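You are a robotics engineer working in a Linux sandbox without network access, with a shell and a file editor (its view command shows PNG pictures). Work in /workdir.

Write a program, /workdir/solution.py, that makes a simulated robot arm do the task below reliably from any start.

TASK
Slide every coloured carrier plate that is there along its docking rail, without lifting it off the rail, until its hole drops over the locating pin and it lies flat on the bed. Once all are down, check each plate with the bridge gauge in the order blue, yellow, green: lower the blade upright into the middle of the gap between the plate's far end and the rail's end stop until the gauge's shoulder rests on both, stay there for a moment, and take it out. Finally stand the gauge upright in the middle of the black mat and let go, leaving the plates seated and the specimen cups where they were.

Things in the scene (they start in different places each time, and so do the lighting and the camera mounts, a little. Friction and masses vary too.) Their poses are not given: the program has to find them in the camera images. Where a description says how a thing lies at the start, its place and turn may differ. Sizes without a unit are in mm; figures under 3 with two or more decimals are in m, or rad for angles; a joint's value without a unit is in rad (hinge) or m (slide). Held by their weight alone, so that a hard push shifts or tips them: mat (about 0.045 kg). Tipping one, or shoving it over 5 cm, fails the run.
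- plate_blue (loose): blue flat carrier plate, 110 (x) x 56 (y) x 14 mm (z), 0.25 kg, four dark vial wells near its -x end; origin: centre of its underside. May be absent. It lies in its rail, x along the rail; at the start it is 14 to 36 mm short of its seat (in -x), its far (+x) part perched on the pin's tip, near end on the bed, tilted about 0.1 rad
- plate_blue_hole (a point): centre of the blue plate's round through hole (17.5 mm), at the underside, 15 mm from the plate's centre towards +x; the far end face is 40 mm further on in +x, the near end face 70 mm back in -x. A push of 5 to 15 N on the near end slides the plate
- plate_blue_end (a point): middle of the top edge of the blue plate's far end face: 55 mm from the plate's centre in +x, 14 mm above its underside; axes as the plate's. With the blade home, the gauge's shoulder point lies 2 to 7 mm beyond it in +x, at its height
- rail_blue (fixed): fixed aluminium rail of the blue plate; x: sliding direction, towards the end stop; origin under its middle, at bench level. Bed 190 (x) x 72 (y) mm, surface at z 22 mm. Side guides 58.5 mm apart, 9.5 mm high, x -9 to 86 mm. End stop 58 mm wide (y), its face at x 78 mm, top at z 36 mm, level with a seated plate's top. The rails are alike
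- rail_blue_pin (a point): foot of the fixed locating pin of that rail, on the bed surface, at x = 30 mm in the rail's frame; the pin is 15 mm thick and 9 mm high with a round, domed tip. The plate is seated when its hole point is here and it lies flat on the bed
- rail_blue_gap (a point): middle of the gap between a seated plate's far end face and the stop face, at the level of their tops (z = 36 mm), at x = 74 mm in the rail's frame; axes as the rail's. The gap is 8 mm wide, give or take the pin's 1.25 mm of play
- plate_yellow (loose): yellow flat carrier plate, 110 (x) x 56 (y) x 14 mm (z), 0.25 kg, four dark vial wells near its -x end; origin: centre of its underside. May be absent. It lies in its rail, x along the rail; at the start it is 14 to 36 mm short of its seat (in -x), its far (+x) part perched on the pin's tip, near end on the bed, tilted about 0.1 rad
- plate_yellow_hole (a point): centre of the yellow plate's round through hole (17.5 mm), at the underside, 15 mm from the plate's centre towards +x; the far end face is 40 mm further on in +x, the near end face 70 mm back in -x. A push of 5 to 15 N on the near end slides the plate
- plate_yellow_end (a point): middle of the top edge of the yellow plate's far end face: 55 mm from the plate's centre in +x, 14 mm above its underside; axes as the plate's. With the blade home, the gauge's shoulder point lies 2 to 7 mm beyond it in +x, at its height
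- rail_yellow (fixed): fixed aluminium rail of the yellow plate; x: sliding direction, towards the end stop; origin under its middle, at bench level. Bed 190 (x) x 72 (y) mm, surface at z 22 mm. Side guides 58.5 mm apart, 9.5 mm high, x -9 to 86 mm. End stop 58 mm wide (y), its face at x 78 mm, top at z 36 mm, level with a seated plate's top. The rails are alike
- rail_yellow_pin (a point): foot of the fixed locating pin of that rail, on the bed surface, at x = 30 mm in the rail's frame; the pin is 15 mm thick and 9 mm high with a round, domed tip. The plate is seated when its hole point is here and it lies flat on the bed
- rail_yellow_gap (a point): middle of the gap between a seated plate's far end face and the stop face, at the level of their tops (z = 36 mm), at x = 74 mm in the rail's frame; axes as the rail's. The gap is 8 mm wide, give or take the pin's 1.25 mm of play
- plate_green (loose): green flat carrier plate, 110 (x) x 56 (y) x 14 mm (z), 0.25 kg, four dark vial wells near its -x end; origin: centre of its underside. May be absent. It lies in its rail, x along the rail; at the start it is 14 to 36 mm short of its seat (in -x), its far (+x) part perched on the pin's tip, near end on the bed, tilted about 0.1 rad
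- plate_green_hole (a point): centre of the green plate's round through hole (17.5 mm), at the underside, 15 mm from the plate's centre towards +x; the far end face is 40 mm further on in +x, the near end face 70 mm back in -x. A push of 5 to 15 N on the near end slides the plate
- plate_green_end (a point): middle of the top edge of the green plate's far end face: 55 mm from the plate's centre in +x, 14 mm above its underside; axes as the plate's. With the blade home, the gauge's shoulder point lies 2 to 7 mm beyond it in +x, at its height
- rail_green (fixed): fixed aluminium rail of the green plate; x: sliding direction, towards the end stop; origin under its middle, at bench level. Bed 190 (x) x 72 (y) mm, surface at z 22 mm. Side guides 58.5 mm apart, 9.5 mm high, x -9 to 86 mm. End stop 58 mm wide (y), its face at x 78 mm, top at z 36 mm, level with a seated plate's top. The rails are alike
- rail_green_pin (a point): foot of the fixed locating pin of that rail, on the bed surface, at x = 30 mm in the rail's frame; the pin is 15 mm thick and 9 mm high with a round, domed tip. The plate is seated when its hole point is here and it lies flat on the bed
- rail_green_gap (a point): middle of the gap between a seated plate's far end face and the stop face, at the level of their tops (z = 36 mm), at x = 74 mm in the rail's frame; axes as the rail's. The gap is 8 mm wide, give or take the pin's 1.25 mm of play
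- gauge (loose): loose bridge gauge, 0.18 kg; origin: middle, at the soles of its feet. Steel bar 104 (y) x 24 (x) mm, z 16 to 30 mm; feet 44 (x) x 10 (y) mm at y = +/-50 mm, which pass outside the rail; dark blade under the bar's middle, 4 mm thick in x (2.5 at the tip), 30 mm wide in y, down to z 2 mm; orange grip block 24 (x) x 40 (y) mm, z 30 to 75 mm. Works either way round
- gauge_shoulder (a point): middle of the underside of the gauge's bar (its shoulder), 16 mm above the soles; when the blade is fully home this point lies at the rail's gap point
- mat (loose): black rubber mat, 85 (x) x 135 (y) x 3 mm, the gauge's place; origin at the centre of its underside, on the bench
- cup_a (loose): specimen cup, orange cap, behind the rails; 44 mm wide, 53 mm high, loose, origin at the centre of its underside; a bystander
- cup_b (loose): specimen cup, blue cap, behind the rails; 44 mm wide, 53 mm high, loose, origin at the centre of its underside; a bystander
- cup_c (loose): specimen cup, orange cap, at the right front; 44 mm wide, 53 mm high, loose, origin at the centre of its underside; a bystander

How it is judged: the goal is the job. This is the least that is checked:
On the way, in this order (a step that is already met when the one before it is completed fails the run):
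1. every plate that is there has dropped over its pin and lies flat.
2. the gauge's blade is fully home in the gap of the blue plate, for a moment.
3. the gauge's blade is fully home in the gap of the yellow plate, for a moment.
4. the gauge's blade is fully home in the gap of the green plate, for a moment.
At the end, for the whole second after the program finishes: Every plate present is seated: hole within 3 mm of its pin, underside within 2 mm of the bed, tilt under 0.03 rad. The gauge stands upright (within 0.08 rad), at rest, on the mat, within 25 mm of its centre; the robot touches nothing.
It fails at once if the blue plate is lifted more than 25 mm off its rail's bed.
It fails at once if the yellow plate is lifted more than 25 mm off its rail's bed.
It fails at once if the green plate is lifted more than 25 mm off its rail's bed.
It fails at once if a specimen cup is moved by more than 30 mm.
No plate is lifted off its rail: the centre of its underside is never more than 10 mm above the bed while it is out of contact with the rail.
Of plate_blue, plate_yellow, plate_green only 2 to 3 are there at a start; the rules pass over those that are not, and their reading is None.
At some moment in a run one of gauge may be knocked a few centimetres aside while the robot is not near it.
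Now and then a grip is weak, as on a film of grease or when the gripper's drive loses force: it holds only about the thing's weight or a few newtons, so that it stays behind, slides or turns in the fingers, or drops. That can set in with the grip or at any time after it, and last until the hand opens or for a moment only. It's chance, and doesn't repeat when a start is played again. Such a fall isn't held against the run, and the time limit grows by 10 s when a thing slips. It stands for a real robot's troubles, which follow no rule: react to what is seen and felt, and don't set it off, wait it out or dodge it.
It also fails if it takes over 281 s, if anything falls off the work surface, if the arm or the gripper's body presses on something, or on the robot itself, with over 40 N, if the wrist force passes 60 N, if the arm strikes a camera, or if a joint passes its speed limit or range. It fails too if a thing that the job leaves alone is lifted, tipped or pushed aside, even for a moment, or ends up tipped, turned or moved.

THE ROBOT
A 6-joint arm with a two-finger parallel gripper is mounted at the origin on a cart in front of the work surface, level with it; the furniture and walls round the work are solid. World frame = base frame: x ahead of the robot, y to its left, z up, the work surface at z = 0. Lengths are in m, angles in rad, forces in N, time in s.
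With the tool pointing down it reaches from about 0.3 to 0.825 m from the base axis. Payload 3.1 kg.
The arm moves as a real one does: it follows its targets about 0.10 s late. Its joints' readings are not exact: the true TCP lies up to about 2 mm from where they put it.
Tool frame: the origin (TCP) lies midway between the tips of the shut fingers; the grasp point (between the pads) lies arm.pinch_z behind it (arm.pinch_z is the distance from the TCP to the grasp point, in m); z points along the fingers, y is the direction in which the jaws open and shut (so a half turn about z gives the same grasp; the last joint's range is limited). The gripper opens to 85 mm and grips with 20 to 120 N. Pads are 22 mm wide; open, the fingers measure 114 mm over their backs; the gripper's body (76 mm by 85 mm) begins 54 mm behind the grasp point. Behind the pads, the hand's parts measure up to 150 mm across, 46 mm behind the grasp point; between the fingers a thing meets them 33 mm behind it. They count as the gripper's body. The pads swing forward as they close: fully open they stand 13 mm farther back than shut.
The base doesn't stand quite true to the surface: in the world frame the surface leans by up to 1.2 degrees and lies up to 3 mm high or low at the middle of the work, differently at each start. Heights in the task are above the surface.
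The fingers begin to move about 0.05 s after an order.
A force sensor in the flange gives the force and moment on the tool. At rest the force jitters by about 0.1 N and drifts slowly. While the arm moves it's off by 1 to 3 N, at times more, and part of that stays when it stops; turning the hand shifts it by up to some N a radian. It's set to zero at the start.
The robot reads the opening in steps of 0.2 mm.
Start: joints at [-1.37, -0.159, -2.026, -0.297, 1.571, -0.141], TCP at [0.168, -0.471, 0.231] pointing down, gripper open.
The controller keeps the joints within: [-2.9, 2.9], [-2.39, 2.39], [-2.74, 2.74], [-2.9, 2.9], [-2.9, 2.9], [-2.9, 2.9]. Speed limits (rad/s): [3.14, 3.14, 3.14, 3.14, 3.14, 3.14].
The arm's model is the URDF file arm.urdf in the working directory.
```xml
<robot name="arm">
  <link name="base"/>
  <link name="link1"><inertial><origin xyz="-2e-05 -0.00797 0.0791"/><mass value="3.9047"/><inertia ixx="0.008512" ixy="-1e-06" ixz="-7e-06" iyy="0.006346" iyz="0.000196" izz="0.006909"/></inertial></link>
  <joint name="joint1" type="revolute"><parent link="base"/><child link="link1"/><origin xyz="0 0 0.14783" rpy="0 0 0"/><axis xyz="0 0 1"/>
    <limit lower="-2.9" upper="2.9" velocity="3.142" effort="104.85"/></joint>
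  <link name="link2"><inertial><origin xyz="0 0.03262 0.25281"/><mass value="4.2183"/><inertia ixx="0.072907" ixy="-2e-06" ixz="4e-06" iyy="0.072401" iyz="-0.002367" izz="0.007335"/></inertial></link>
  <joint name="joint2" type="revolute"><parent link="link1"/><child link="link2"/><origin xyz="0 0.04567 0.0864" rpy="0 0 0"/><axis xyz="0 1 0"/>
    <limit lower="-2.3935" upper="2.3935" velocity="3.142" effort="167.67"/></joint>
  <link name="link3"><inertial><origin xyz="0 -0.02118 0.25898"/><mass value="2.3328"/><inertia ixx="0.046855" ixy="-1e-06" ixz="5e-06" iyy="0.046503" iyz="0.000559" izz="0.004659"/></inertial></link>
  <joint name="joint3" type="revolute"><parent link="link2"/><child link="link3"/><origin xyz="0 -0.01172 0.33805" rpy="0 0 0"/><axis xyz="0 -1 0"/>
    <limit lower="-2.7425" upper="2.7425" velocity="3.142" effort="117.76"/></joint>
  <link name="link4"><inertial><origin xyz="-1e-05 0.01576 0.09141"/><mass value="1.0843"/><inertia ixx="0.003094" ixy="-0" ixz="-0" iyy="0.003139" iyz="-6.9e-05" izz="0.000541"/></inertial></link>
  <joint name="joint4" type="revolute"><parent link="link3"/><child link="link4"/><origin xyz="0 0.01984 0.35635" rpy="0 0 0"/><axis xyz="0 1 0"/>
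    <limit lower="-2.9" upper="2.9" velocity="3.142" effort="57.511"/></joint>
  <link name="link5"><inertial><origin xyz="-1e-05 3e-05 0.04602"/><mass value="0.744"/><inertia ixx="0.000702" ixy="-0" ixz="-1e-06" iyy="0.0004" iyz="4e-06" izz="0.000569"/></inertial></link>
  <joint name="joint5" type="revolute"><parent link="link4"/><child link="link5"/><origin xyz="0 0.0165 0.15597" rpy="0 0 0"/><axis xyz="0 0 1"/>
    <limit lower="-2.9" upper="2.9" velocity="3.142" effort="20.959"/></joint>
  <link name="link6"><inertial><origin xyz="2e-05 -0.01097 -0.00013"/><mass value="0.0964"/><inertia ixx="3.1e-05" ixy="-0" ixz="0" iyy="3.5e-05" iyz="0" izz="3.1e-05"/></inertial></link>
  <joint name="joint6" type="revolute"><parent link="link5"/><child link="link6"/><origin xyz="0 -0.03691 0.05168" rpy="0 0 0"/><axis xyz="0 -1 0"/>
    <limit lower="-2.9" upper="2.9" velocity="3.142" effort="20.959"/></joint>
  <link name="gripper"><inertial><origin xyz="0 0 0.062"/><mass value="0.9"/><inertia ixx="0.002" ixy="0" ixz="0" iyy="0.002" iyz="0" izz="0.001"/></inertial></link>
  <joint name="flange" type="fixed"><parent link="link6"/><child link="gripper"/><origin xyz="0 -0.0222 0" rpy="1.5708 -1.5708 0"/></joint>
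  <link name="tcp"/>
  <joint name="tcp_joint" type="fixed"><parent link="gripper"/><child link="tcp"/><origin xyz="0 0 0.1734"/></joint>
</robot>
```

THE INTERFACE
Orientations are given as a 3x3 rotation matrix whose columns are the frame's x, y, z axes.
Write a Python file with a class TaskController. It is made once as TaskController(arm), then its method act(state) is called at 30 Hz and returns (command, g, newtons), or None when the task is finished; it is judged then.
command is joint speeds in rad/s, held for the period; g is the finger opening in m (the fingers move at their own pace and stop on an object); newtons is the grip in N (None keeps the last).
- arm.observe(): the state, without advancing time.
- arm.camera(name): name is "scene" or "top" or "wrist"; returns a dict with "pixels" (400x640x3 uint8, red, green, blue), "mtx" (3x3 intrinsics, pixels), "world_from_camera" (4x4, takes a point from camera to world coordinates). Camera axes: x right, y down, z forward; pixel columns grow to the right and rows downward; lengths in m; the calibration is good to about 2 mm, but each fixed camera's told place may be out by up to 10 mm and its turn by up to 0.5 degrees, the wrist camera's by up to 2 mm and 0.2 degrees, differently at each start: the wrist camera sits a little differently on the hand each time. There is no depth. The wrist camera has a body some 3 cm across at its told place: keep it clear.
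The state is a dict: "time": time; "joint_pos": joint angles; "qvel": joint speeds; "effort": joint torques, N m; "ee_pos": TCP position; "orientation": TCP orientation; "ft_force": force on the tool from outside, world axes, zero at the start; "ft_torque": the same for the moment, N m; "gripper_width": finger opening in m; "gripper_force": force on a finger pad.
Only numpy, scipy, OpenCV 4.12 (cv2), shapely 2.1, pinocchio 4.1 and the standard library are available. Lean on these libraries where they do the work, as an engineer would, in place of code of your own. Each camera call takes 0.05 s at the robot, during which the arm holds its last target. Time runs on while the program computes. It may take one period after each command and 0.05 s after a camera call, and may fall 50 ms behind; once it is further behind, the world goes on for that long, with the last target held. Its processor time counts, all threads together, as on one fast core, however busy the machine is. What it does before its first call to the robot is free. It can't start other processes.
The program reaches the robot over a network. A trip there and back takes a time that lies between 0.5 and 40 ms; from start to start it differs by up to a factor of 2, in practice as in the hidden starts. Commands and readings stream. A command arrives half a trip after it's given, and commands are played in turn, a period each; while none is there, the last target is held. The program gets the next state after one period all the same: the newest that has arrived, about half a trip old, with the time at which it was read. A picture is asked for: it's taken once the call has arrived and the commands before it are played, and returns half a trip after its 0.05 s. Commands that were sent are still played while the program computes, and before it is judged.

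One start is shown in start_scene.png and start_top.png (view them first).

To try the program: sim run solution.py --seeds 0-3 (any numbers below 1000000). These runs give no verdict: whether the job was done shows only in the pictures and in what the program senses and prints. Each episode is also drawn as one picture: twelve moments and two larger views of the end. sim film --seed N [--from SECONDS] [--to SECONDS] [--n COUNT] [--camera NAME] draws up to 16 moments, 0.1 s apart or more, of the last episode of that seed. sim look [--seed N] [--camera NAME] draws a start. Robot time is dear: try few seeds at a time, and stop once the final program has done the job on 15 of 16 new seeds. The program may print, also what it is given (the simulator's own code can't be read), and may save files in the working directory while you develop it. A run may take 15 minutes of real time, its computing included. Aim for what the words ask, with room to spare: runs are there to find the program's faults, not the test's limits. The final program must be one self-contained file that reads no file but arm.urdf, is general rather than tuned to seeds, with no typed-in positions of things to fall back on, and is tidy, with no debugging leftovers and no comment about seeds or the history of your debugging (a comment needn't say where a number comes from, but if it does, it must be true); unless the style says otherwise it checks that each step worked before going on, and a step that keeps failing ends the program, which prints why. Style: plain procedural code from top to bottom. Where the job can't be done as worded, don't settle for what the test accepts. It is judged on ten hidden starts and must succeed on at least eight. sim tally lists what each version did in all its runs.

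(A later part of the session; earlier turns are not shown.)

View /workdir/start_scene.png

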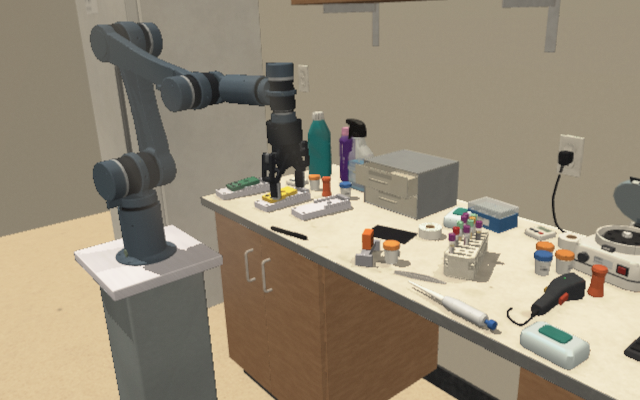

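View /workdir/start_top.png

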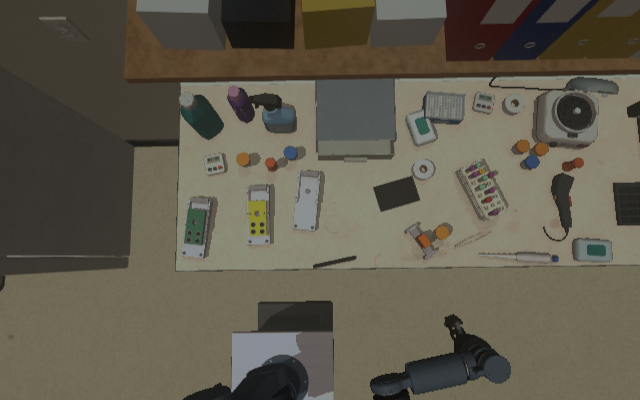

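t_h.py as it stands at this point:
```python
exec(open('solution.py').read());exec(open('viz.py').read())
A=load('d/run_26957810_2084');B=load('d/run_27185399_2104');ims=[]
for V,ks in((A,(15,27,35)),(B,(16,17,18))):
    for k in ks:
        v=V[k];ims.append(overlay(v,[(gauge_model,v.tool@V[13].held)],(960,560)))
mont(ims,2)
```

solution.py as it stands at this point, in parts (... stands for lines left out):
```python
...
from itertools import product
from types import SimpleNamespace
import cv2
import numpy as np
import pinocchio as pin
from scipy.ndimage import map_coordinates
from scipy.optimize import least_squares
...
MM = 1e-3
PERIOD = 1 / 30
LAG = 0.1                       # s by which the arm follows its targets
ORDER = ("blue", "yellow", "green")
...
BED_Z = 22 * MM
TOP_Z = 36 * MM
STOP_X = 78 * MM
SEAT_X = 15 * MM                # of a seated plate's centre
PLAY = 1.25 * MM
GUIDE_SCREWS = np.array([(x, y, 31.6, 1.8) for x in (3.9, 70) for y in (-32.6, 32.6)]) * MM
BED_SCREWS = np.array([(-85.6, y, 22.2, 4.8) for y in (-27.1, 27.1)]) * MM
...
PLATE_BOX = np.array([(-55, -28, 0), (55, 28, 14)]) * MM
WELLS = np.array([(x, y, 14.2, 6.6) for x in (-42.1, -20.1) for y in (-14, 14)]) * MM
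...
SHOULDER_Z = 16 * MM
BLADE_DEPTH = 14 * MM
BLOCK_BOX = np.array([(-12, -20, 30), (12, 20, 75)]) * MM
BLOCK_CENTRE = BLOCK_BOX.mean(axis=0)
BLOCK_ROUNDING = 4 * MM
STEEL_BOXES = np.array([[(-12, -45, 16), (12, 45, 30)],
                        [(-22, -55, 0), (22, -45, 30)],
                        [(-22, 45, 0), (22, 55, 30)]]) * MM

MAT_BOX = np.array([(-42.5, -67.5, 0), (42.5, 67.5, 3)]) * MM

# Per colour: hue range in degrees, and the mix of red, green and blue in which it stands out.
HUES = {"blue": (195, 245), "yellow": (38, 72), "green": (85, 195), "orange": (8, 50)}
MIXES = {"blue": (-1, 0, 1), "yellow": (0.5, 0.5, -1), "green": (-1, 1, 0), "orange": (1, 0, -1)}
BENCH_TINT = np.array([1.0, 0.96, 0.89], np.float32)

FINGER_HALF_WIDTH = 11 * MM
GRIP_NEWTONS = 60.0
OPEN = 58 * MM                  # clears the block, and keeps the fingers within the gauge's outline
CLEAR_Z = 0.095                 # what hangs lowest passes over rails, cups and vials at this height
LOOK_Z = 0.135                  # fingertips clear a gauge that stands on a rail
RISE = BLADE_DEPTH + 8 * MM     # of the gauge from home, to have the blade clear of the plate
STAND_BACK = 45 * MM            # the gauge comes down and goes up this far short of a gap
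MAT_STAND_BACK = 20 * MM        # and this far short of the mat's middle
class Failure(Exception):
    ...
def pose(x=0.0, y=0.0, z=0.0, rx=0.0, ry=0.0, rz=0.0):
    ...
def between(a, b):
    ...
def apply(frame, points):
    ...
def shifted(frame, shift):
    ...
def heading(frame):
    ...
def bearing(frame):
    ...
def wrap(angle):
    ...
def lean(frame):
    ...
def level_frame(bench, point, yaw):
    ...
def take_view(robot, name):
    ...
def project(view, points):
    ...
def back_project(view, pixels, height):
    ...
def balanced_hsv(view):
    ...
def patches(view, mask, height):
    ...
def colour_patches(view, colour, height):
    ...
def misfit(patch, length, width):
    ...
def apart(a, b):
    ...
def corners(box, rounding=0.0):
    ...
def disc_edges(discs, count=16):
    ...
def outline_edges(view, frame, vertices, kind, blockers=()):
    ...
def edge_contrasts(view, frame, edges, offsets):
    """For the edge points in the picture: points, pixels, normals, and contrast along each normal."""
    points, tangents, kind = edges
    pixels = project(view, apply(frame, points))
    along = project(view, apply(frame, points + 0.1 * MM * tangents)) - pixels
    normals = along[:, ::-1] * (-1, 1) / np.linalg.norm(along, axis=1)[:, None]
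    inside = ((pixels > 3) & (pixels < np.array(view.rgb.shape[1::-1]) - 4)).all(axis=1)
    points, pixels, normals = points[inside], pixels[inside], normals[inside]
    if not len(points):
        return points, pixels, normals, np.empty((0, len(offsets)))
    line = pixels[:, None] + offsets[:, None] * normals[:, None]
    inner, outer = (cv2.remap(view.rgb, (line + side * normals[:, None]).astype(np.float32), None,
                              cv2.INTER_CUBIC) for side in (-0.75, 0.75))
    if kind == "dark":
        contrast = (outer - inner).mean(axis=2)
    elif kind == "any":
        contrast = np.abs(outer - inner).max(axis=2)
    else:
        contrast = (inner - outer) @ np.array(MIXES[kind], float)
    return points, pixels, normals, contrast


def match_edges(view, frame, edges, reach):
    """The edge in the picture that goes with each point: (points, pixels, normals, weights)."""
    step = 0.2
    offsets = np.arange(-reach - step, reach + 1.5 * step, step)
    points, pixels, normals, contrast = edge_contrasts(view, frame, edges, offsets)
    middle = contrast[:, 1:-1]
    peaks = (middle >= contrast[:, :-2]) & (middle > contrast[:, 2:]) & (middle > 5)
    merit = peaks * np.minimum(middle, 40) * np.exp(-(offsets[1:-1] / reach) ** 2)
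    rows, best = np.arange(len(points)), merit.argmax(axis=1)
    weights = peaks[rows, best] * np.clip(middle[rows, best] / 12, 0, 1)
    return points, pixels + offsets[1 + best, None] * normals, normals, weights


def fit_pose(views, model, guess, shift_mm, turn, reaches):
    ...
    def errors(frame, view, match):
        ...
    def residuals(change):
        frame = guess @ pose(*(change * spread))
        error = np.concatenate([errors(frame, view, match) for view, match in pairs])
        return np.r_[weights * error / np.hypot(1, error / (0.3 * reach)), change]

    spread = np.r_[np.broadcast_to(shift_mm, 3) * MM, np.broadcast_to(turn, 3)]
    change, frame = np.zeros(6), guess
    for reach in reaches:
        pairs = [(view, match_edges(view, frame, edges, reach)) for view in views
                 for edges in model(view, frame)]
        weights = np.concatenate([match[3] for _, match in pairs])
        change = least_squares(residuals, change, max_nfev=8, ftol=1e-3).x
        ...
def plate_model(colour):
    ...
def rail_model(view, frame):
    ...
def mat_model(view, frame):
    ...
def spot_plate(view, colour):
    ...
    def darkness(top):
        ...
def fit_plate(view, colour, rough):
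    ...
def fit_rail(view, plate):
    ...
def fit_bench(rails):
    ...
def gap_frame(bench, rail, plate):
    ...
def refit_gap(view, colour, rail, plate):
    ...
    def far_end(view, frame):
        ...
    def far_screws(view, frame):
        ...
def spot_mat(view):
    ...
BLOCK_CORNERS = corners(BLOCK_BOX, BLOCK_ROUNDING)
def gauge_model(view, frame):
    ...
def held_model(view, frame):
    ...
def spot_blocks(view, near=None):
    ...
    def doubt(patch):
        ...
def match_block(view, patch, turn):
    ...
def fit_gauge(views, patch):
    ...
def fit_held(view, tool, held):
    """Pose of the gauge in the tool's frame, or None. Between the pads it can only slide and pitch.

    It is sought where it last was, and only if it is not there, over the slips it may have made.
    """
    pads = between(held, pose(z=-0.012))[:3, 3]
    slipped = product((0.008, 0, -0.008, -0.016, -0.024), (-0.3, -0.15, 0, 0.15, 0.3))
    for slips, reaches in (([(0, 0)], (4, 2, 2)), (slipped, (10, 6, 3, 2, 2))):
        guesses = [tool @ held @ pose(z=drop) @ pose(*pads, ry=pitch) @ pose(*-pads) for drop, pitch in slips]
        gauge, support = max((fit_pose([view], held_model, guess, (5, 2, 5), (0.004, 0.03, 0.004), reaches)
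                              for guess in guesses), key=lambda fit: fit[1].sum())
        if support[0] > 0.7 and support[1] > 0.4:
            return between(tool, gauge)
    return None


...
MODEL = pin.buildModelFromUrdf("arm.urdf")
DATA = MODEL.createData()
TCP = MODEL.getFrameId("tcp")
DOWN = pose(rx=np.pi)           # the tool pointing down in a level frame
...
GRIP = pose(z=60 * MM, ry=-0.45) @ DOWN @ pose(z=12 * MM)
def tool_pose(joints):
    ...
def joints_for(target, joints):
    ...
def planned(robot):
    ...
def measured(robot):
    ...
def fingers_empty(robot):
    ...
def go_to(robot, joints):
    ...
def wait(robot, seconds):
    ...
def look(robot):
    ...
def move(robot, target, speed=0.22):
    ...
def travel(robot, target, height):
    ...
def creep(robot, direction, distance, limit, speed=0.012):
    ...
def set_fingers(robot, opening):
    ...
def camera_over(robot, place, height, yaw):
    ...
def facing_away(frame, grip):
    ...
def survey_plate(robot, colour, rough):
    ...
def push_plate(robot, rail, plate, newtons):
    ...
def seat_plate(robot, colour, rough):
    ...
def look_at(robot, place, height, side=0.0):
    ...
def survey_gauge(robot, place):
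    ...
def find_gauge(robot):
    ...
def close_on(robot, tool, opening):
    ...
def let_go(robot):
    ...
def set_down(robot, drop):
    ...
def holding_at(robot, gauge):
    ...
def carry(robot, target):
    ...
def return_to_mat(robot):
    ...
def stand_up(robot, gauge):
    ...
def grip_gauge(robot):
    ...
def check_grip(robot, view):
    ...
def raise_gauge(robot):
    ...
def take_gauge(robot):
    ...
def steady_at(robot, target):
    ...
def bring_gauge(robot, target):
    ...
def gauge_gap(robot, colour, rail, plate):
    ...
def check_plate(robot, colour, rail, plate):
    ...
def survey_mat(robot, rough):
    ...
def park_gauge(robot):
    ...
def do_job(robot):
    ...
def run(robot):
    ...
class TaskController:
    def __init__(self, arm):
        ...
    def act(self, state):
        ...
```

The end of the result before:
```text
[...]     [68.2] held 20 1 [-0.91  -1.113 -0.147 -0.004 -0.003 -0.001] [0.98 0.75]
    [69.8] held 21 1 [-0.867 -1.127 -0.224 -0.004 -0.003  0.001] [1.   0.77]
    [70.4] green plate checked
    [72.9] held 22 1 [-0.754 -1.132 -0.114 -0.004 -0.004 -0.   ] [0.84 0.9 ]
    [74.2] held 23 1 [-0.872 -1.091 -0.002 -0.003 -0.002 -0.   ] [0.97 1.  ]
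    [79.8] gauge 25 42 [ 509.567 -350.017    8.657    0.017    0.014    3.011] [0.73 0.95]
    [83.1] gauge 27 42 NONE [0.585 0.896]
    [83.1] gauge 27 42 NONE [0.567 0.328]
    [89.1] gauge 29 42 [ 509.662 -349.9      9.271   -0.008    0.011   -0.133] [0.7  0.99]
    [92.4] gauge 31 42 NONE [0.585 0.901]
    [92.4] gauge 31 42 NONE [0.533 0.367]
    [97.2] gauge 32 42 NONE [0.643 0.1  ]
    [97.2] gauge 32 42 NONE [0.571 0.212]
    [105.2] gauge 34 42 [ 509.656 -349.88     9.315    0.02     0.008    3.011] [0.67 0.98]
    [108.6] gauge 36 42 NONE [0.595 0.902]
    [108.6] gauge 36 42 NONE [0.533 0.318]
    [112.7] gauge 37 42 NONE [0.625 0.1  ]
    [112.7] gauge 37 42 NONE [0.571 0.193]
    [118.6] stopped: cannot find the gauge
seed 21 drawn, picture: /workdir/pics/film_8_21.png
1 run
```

```bash
cd /workdir; cat > t_h.py <<'E'
exec(open('solution.py').read());exec(open('viz.py').read())
A=load('d/run_27487125_2195');B=load('d/run_27819220_2215');ims=[]
def ov(v,T,model,size=(900,500),k=4):
    im=cv2.resize(v.rgb[...,::-1].astype(np.uint8),None,fx=k,fy=k,interpolation=cv2.INTER_CUBIC)
    for e in model(v,T):
        m=match_edges(v,T,e,3)
        for p,q,w in zip(project(v,apply(T,m[0])),m[1],m[3]):
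            cv2.circle(im,((p+.5)*k-.5).round().astype(int),1,(0,0,255),-1)
            if w>0:cv2.circle(im,((q+.5)*k-.5).round().astype(int),1,(0,255,0),-1)
    return cv2.getRectSubPix(im,size,tuple(project(v,apply(T,[BLOCK_CENTRE]))[0]*k))
for V,k,h in((A,12,18),(A,23,18),(A,49,49),(B,13,13)):
    v=V[k];ims.append(ov(v,v.tool@V[h].held,held_model))
G=pose(.5096,-.3499,.0065,rz=-.133)
T,s=fit_pose(B[26:28],gauge_model,G,5,.03,(8,4,2,2));print(sh(T),s)
for k in (26,27): ims.append(ov(B[k],T,gauge_model))
mont(ims,2)
E
python t_h.py
```

View /workdir/m.png

```text
[ 509.2626 -350.1463    6.5068   -0.009     0.0069   -0.1316] [0.716 0.899]
```

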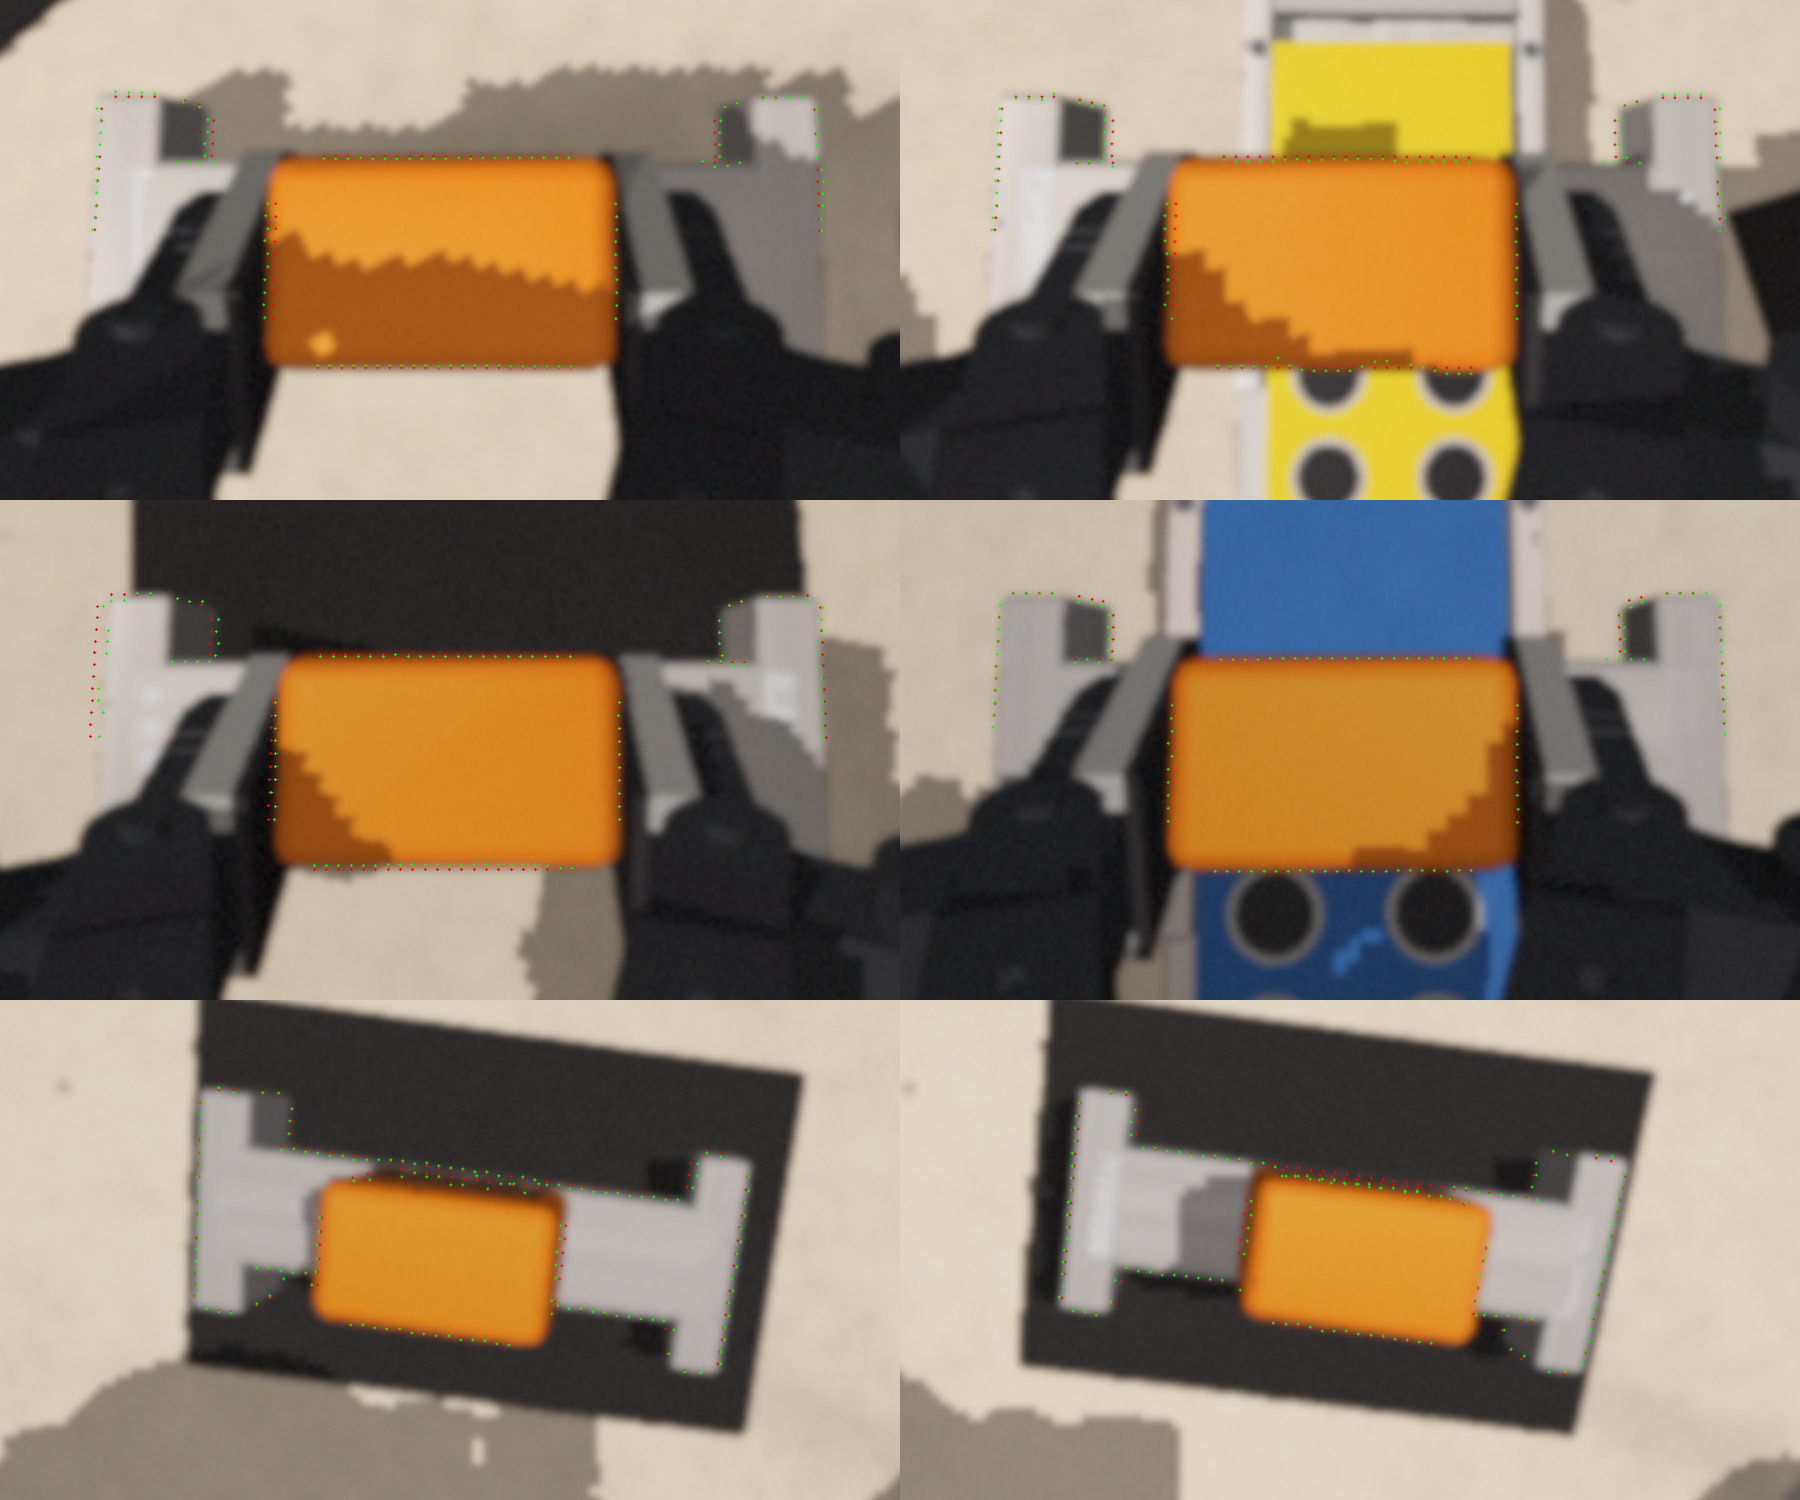

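```bash
cd /workdir; cat > t_b.py <<'E'
import sys
src=open('solution.py').read()
exec(src);exec(open('viz.py').read())
A=load('d/run_27487125_2195');B=load('d/run_27819220_2215')
groups=[A[16:24],A[27:40],A[43:45],A[48:50],A[53:58],B[10:24]]
def bench(name,subs):
    s=src
    for a,b in subs: assert a in s,a;s=s.replace(a,b)
    g={};exec(s,g);rng=np.random.default_rng(0);dev=[];S=[];M=[]
    for G in groups:
        X=[]
        for v in G:
            for _ in range(2):
                h=np.linalg.inv(GRIP)@pose(0,-.001,.06)@pose(*rng.uniform(-1,1,3)*.001,ry=rng.uniform(-.015,.015))@pose(z=-.06)
                T,sup=g['fit_pose']([v],g['held_model'],v.tool@h,(5,2,5),(.004,.03,.004),g.get('RE',(4,2,2)));X.append(sh(GRIP@between(v.tool,T))[[0,1,2,4]]);S.append(sup)
        X=np.array(X);dev.append(X-np.median(X,0));M.append(np.median(X,0)[[0,2,3]])
    d=np.vstack(dev);print(name,'sd',d.std(0),'max',abs(d).max(0),'sup',np.min(S,0).round(2),np.mean(S,0).round(2));return np.array(M)
mix=lambda m:('"orange": (1, 0, -1)}','"orange": %s}'%m)
cap=('np.minimum(middle, 40)','(np.minimum(middle, 40) if edges[2]=="any" else middle)')
RE=lambda r:('MM = 1e-3','MM = 1e-3;RE=%s'%r)
sc=lambda x:('error / (0.3 * reach)','error / (%s * reach)'%x)
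if __name__=='__main__':
  bench('base',[])
  bench('RG',[mix('(1,-1,0)')])
  bench('RG cap',[mix('(1,-1,0)'),cap])
  bench('RG cap re',[mix('(1,-1,0)'),cap,RE('(6,4,3,2)')])
  print(bench('RG cap re sc',[mix('(1,-1,0)'),cap,RE('(6,4,3,2)'),sc(.6)]))
  bench('RGb cap re sc',[mix('(1,-.8,-.2)'),cap,RE('(6,4,3,2)'),sc(.6)])
  bench('RG cap re sc nf',[mix('(1,-1,0)'),cap,RE('(6,4,3,2)'),sc(.6),('max_nfev=8, ftol=1e-3','max_nfev=30')])
  bench('RG cap re sc wide',[mix('(1,-1,0)'),cap,RE('(6,4,3,2)'),sc(.6),('(-0.75, 0.75)','(-1.2, 1.2)')])
E
python t_b.py
```

```text
base sd [0.4729 0.1285 0.6625 0.0092] max [2.1744 0.4189 1.9876 0.0613] sup [0.43 0.35] [0.84 0.72]
RG sd [0.4267 0.167  0.9792 0.0068] max [2.0364 0.4326 2.5019 0.0297] sup [0.63 0.43] [0.85 0.71]
RG cap sd [0.4629 0.1705 0.9969 0.0075] max [2.3139 0.4328 2.5566 0.0372] sup [0.63 0.41] [0.85 0.7 ]
RG cap re sd [0.2437 0.1575 1.0053 0.0047] max [0.8397 0.4071 2.5954 0.0135] sup [0.57 0.45] [0.84 0.71]
RG cap re sc sd [0.2431 0.1176 0.5337 0.0042] max [1.1069 0.3254 1.7149 0.0169] sup [0.67 0.45] [0.89 0.75]
[[-0.9894  0.5819  0.0064]
 [ 1.4231 -0.8396 -0.0193]
 [-0.1189 -0.2351  0.0037]
 [-0.4087 -0.6244  0.0067]
 [ 0.8607 -1.163  -0.0133]
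 [-1.2929  0.8261  0.0036]]
RGb cap re sc sd [0.2411 0.1114 0.5203 0.004 ] max [1.139  0.3744 1.8344 0.0172] sup [0.65 0.43] [0.88 0.77]
RG cap re sc nf sd [0.2595 0.1289 0.5999 0.0044] max [1.1538 0.3375 1.8656 0.0161] sup [0.65 0.44] [0.88 0.76]
RG cap re sc wide sd [0.2144 0.1032 0.4287 0.0033] max [0.8935 0.5203 1.8727 0.0112] sup [0.72 0.47] [0.9  0.76]
```

```bash
cd /workdir; python - <<'E'
exec(open('ed.py').read());load_('solution.py')
rep('"orange": (1, 0, -1)}','"orange": (1, -0.9, -0.1)}')
rep('    merit = peaks * np.minimum(middle, 40) * np.exp','    strength = middle if edges[2] in MIXES else np.minimum(middle, 40)\n    merit = peaks * strength * np.exp')
rep('(0.3 * reach)','(0.5 * reach)')
rep('(-0.75, 0.75)','(-1.1, 1.1)')
rep('(4, 2, 2)), (slipped','(6, 4, 3, 2)), (slipped')
save()
E
cat > t_b2.py <<'E'
exec(open('solution.py').read());exec(open('viz.py').read())
import time
np.set_printoptions(precision=3)
A=load('d/run_27487125_2195');B=load('d/run_27819220_2215');C=load('d/run_26957810_2084')
for V,ks in ((A,(9,13,24,40,45,50)),(B,(7,25,29)),(C,(9,37,41))):
  for k in ks:
    for vs in ([V[k]],V[k+1:k+3]):
        near=pose(*(vs[0].camera[:3,3]-[.03,0,0]))
        for b in spot_blocks(vs[0],near)[:2 if len(vs)==1 else 1]:
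            t=time.time();g=fit_gauge(vs,b)
            print(k,len(vs),b.frame[:2,3],None if g is None else (sh(g),fit_pose(vs,gauge_model,g,.01,1e-5,(2,))[1]),round(time.time()-t,1))
for V in (A,B,C):
    for k in (2,3,4,5):
        for col in ORDER:
            p=fit_plate(V[k],col,pose(*V[k].camera[:2,3],.04))
            if p is not None: r=fit_rail(V[k],p);print(col,sh(r),sh(between(r,p)))
exec(open('t_h.py').read().split("def ov")[1].split("for V,k")[0].join(["def ov",""]))
ims=[]
for k in (27,28,35,54):
    v=A[k];h=fit_held(v,v.tool,np.linalg.inv(GRIP));print(sh(GRIP@h));ims.append(ov(v,v.tool@h,held_model))
mont(ims,2)
E
python t_b2.py
```

View /workdir/m.png

```text
9 1 [ 0.452 -0.418] (array([ 453.326, -415.961,   -4.772,   -0.022,   -0.035,    2.64 ]), array([0.9  , 0.776])) 0.2
9 1 [ 0.41  -0.492] None 1.6
9 2 [ 0.452 -0.418] (array([ 451.711, -416.023,   -6.462,    0.006,   -0.026,    2.635]), array([1.   , 0.812])) 0.3
13 1 [ 0.451 -0.419] (array([ 448.418, -419.509,  -19.648,    0.004,    0.004,    2.625]), array([0.852, 0.806])) 0.2
13 1 [ 0.412 -0.494] None 1.5
13 2 [ 0.452 -0.419] (array([ 450.808, -417.361,   -6.686,    0.009,   -0.028,    2.632]), array([0.987, 0.773])) 0.3
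24 1 [ 0.55  -0.399] (array([ 550.425, -397.669,   -0.922,    0.017,    0.005,    0.213]), array([0.714, 0.963])) 1.5
24 1 [ 0.423 -0.498] None 1.4
24 2 [ 0.549 -0.397] (array([ 550.272, -397.937,   -1.964,    0.015,   -0.001,    0.214]), array([0.769, 0.939])) 0.3
40 1 [ 0.553 -0.398] (array([ 553.456, -397.541,   -0.767,    0.016,   -0.001,    0.185]), array([0.69 , 0.988])) 1.5
40 1 [ 0.423 -0.498] None 1.4
40 2 [ 0.552 -0.397] (array([ 553.088, -397.743,   -2.127,    0.015,   -0.   ,    0.182]), array([0.679, 0.93 ])) 2.3
45 1 [ 0.553 -0.399] (array([ 553.105, -398.326,   -0.484,    0.015,    0.005,    0.18 ]), array([0.714, 1.   ])) 1.5
45 1 [ 0.423 -0.498] (array([ 311.829, -526.958, -165.312,    0.65 ,    0.539,   -1.206]), array([0.5  , 0.439])) 1.4
45 2 [ 0.552 -0.398] (array([ 552.874, -398.299,   -1.54 ,    0.019,    0.001,    0.178]), array([0.705, 0.899])) 2.1
50 1 [ 0.553 -0.4  ] (array([ 552.89 , -398.911,   -0.192,    0.015,    0.006,    0.179]), array([0.679, 0.988])) 1.4
50 1 [ 0.423 -0.499] (array([ 312.33 , -528.545, -165.703,    0.63 ,    0.516,   -1.214]), array([0.667, 0.439])) 1.4
50 2 [ 0.552 -0.398] (array([ 552.584, -398.966,   -1.769,    0.018,    0.002,    0.177]), array([0.731, 0.905])) 2.1
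7 1 [ 0.388 -0.333] (array([ 386.916, -333.692,   -0.879,    0.021,    0.015,    2.802]), array([0.656, 0.932])) 1.4
7 1 [ 0.436 -0.473] None 1.6
7 2 [ 0.385 -0.333] (array([ 384.812, -336.062,    7.05 ,    0.036,    0.013,    2.813]), array([0.963, 0.841])) 0.3
25 1 [ 0.508 -0.349] (array([ 509.691, -349.968,    9.671,   -0.009,    0.009,   -0.131]), array([0.7  , 0.976])) 1.5
25 1 [ 0.438 -0.476] None 1.5
25 2 [ 0.508 -0.346] (array([ 509.771, -350.19 ,   11.062,    0.018,    0.015,    3.012]), array([0.614, 0.802])) 2.1
29 1 [ 0.508 -0.35 ] (array([ 509.686, -349.982,    9.547,   -0.01 ,    0.009,   -0.13 ]), array([0.677, 0.976])) 1.5
29 1 [ 0.438 -0.475] None 1.5
29 2 [ 0.508 -0.347] (array([ 509.659, -350.101,   11.037,    0.02 ,    0.009,    3.011]), array([0.59 , 0.858])) 2.1
9 1 [ 0.426 -0.315] (array([ 426.618, -314.938,    5.017,    0.007,    0.014,    1.995]), array([1.   , 0.915])) 0.2
9 1 [ 0.42 -0.45] None 1.5
9 2 [ 0.425 -0.314] (array([ 426.53 , -314.978,    3.783,    0.007,    0.006,    1.993]), array([0.9  , 0.838])) 0.3
37 1 [ 0.585 -0.396] (array([ 585.395, -395.97 ,    5.166,    0.003,    0.011,   -0.01 ]), array([0.7  , 0.939])) 1.4
37 1 [ 0.424 -0.442] (array([ 230.04 , -481.201, -239.595,    0.239,    0.161,    1.678]), array([0.727, 0.5  ])) 1.3
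37 2 [ 0.584 -0.394] None 2.1
41 1 [ 0.585 -0.396] (array([ 585.719, -395.886,    4.871,    0.005,    0.004,   -0.007]), array([1.   , 0.988])) 0.2
41 2 [ 0.584 -0.394] None 2.1
yellow [ 571.501 -231.089   -3.901    0.011   -0.005   -0.081] [-17.293  -0.252  25.586  -0.002  -0.078  -0.001]
yellow [ 571.429 -231.135   -3.78     0.012   -0.006   -0.081] [16.164 -0.052 21.037 -0.004 -0.009  0.014]
blue [499.952 -64.973  -1.443   0.013  -0.007   0.036] [-12.209  -0.277  25.037  -0.002  -0.075  -0.001]
blue [499.862 -65.022  -1.61    0.013  -0.005   0.036] [16.061 -0.01  20.75  -0.014 -0.011  0.002]
green [ 555.097 -149.887    1.231   -0.002    0.014    0.18 ] [-10.921   0.226  26.241   0.     -0.092   0.001]
green [ 555.061 -149.946    1.277   -0.002    0.016    0.179] [16.077  0.66  20.973 -0.001 -0.005  0.004]
blue [466.468 129.958   0.58   -0.003   0.015   0.05 ] [-5.905  0.131 26.478 -0.003 -0.098  0.002]
blue [466.348 129.869   0.585  -0.006   0.016   0.049] [16.138 -0.037 20.97   0.001 -0.01   0.002]
green [ 587.061 -115.982   -0.437    0.002    0.004   -0.021] [-10.42    0.004  25.712   0.003  -0.083  -0.   ]
green [ 586.905 -116.214   -0.398    0.       0.006   -0.021] [16.089  0.282 20.752  0.    -0.011  0.005]
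yellow [513.869  54.269   0.157  -0.005   0.003   0.138] [-5.732 -0.078 26.137  0.01  -0.087 -0.   ]
yellow [513.781  54.091   0.205  -0.002   0.004   0.137] [16.014  0.806 20.601  0.004  0.01   0.008]
[ 1.452 -0.985  0.666  0.002 -0.019 -0.002]
[ 1.463 -1.465 -1.403 -0.004 -0.019 -0.003]
[ 1.352 -1.544 -1.479 -0.005 -0.019 -0.005]
[ 0.947 -0.98  -1.34   0.    -0.014  0.002]
```

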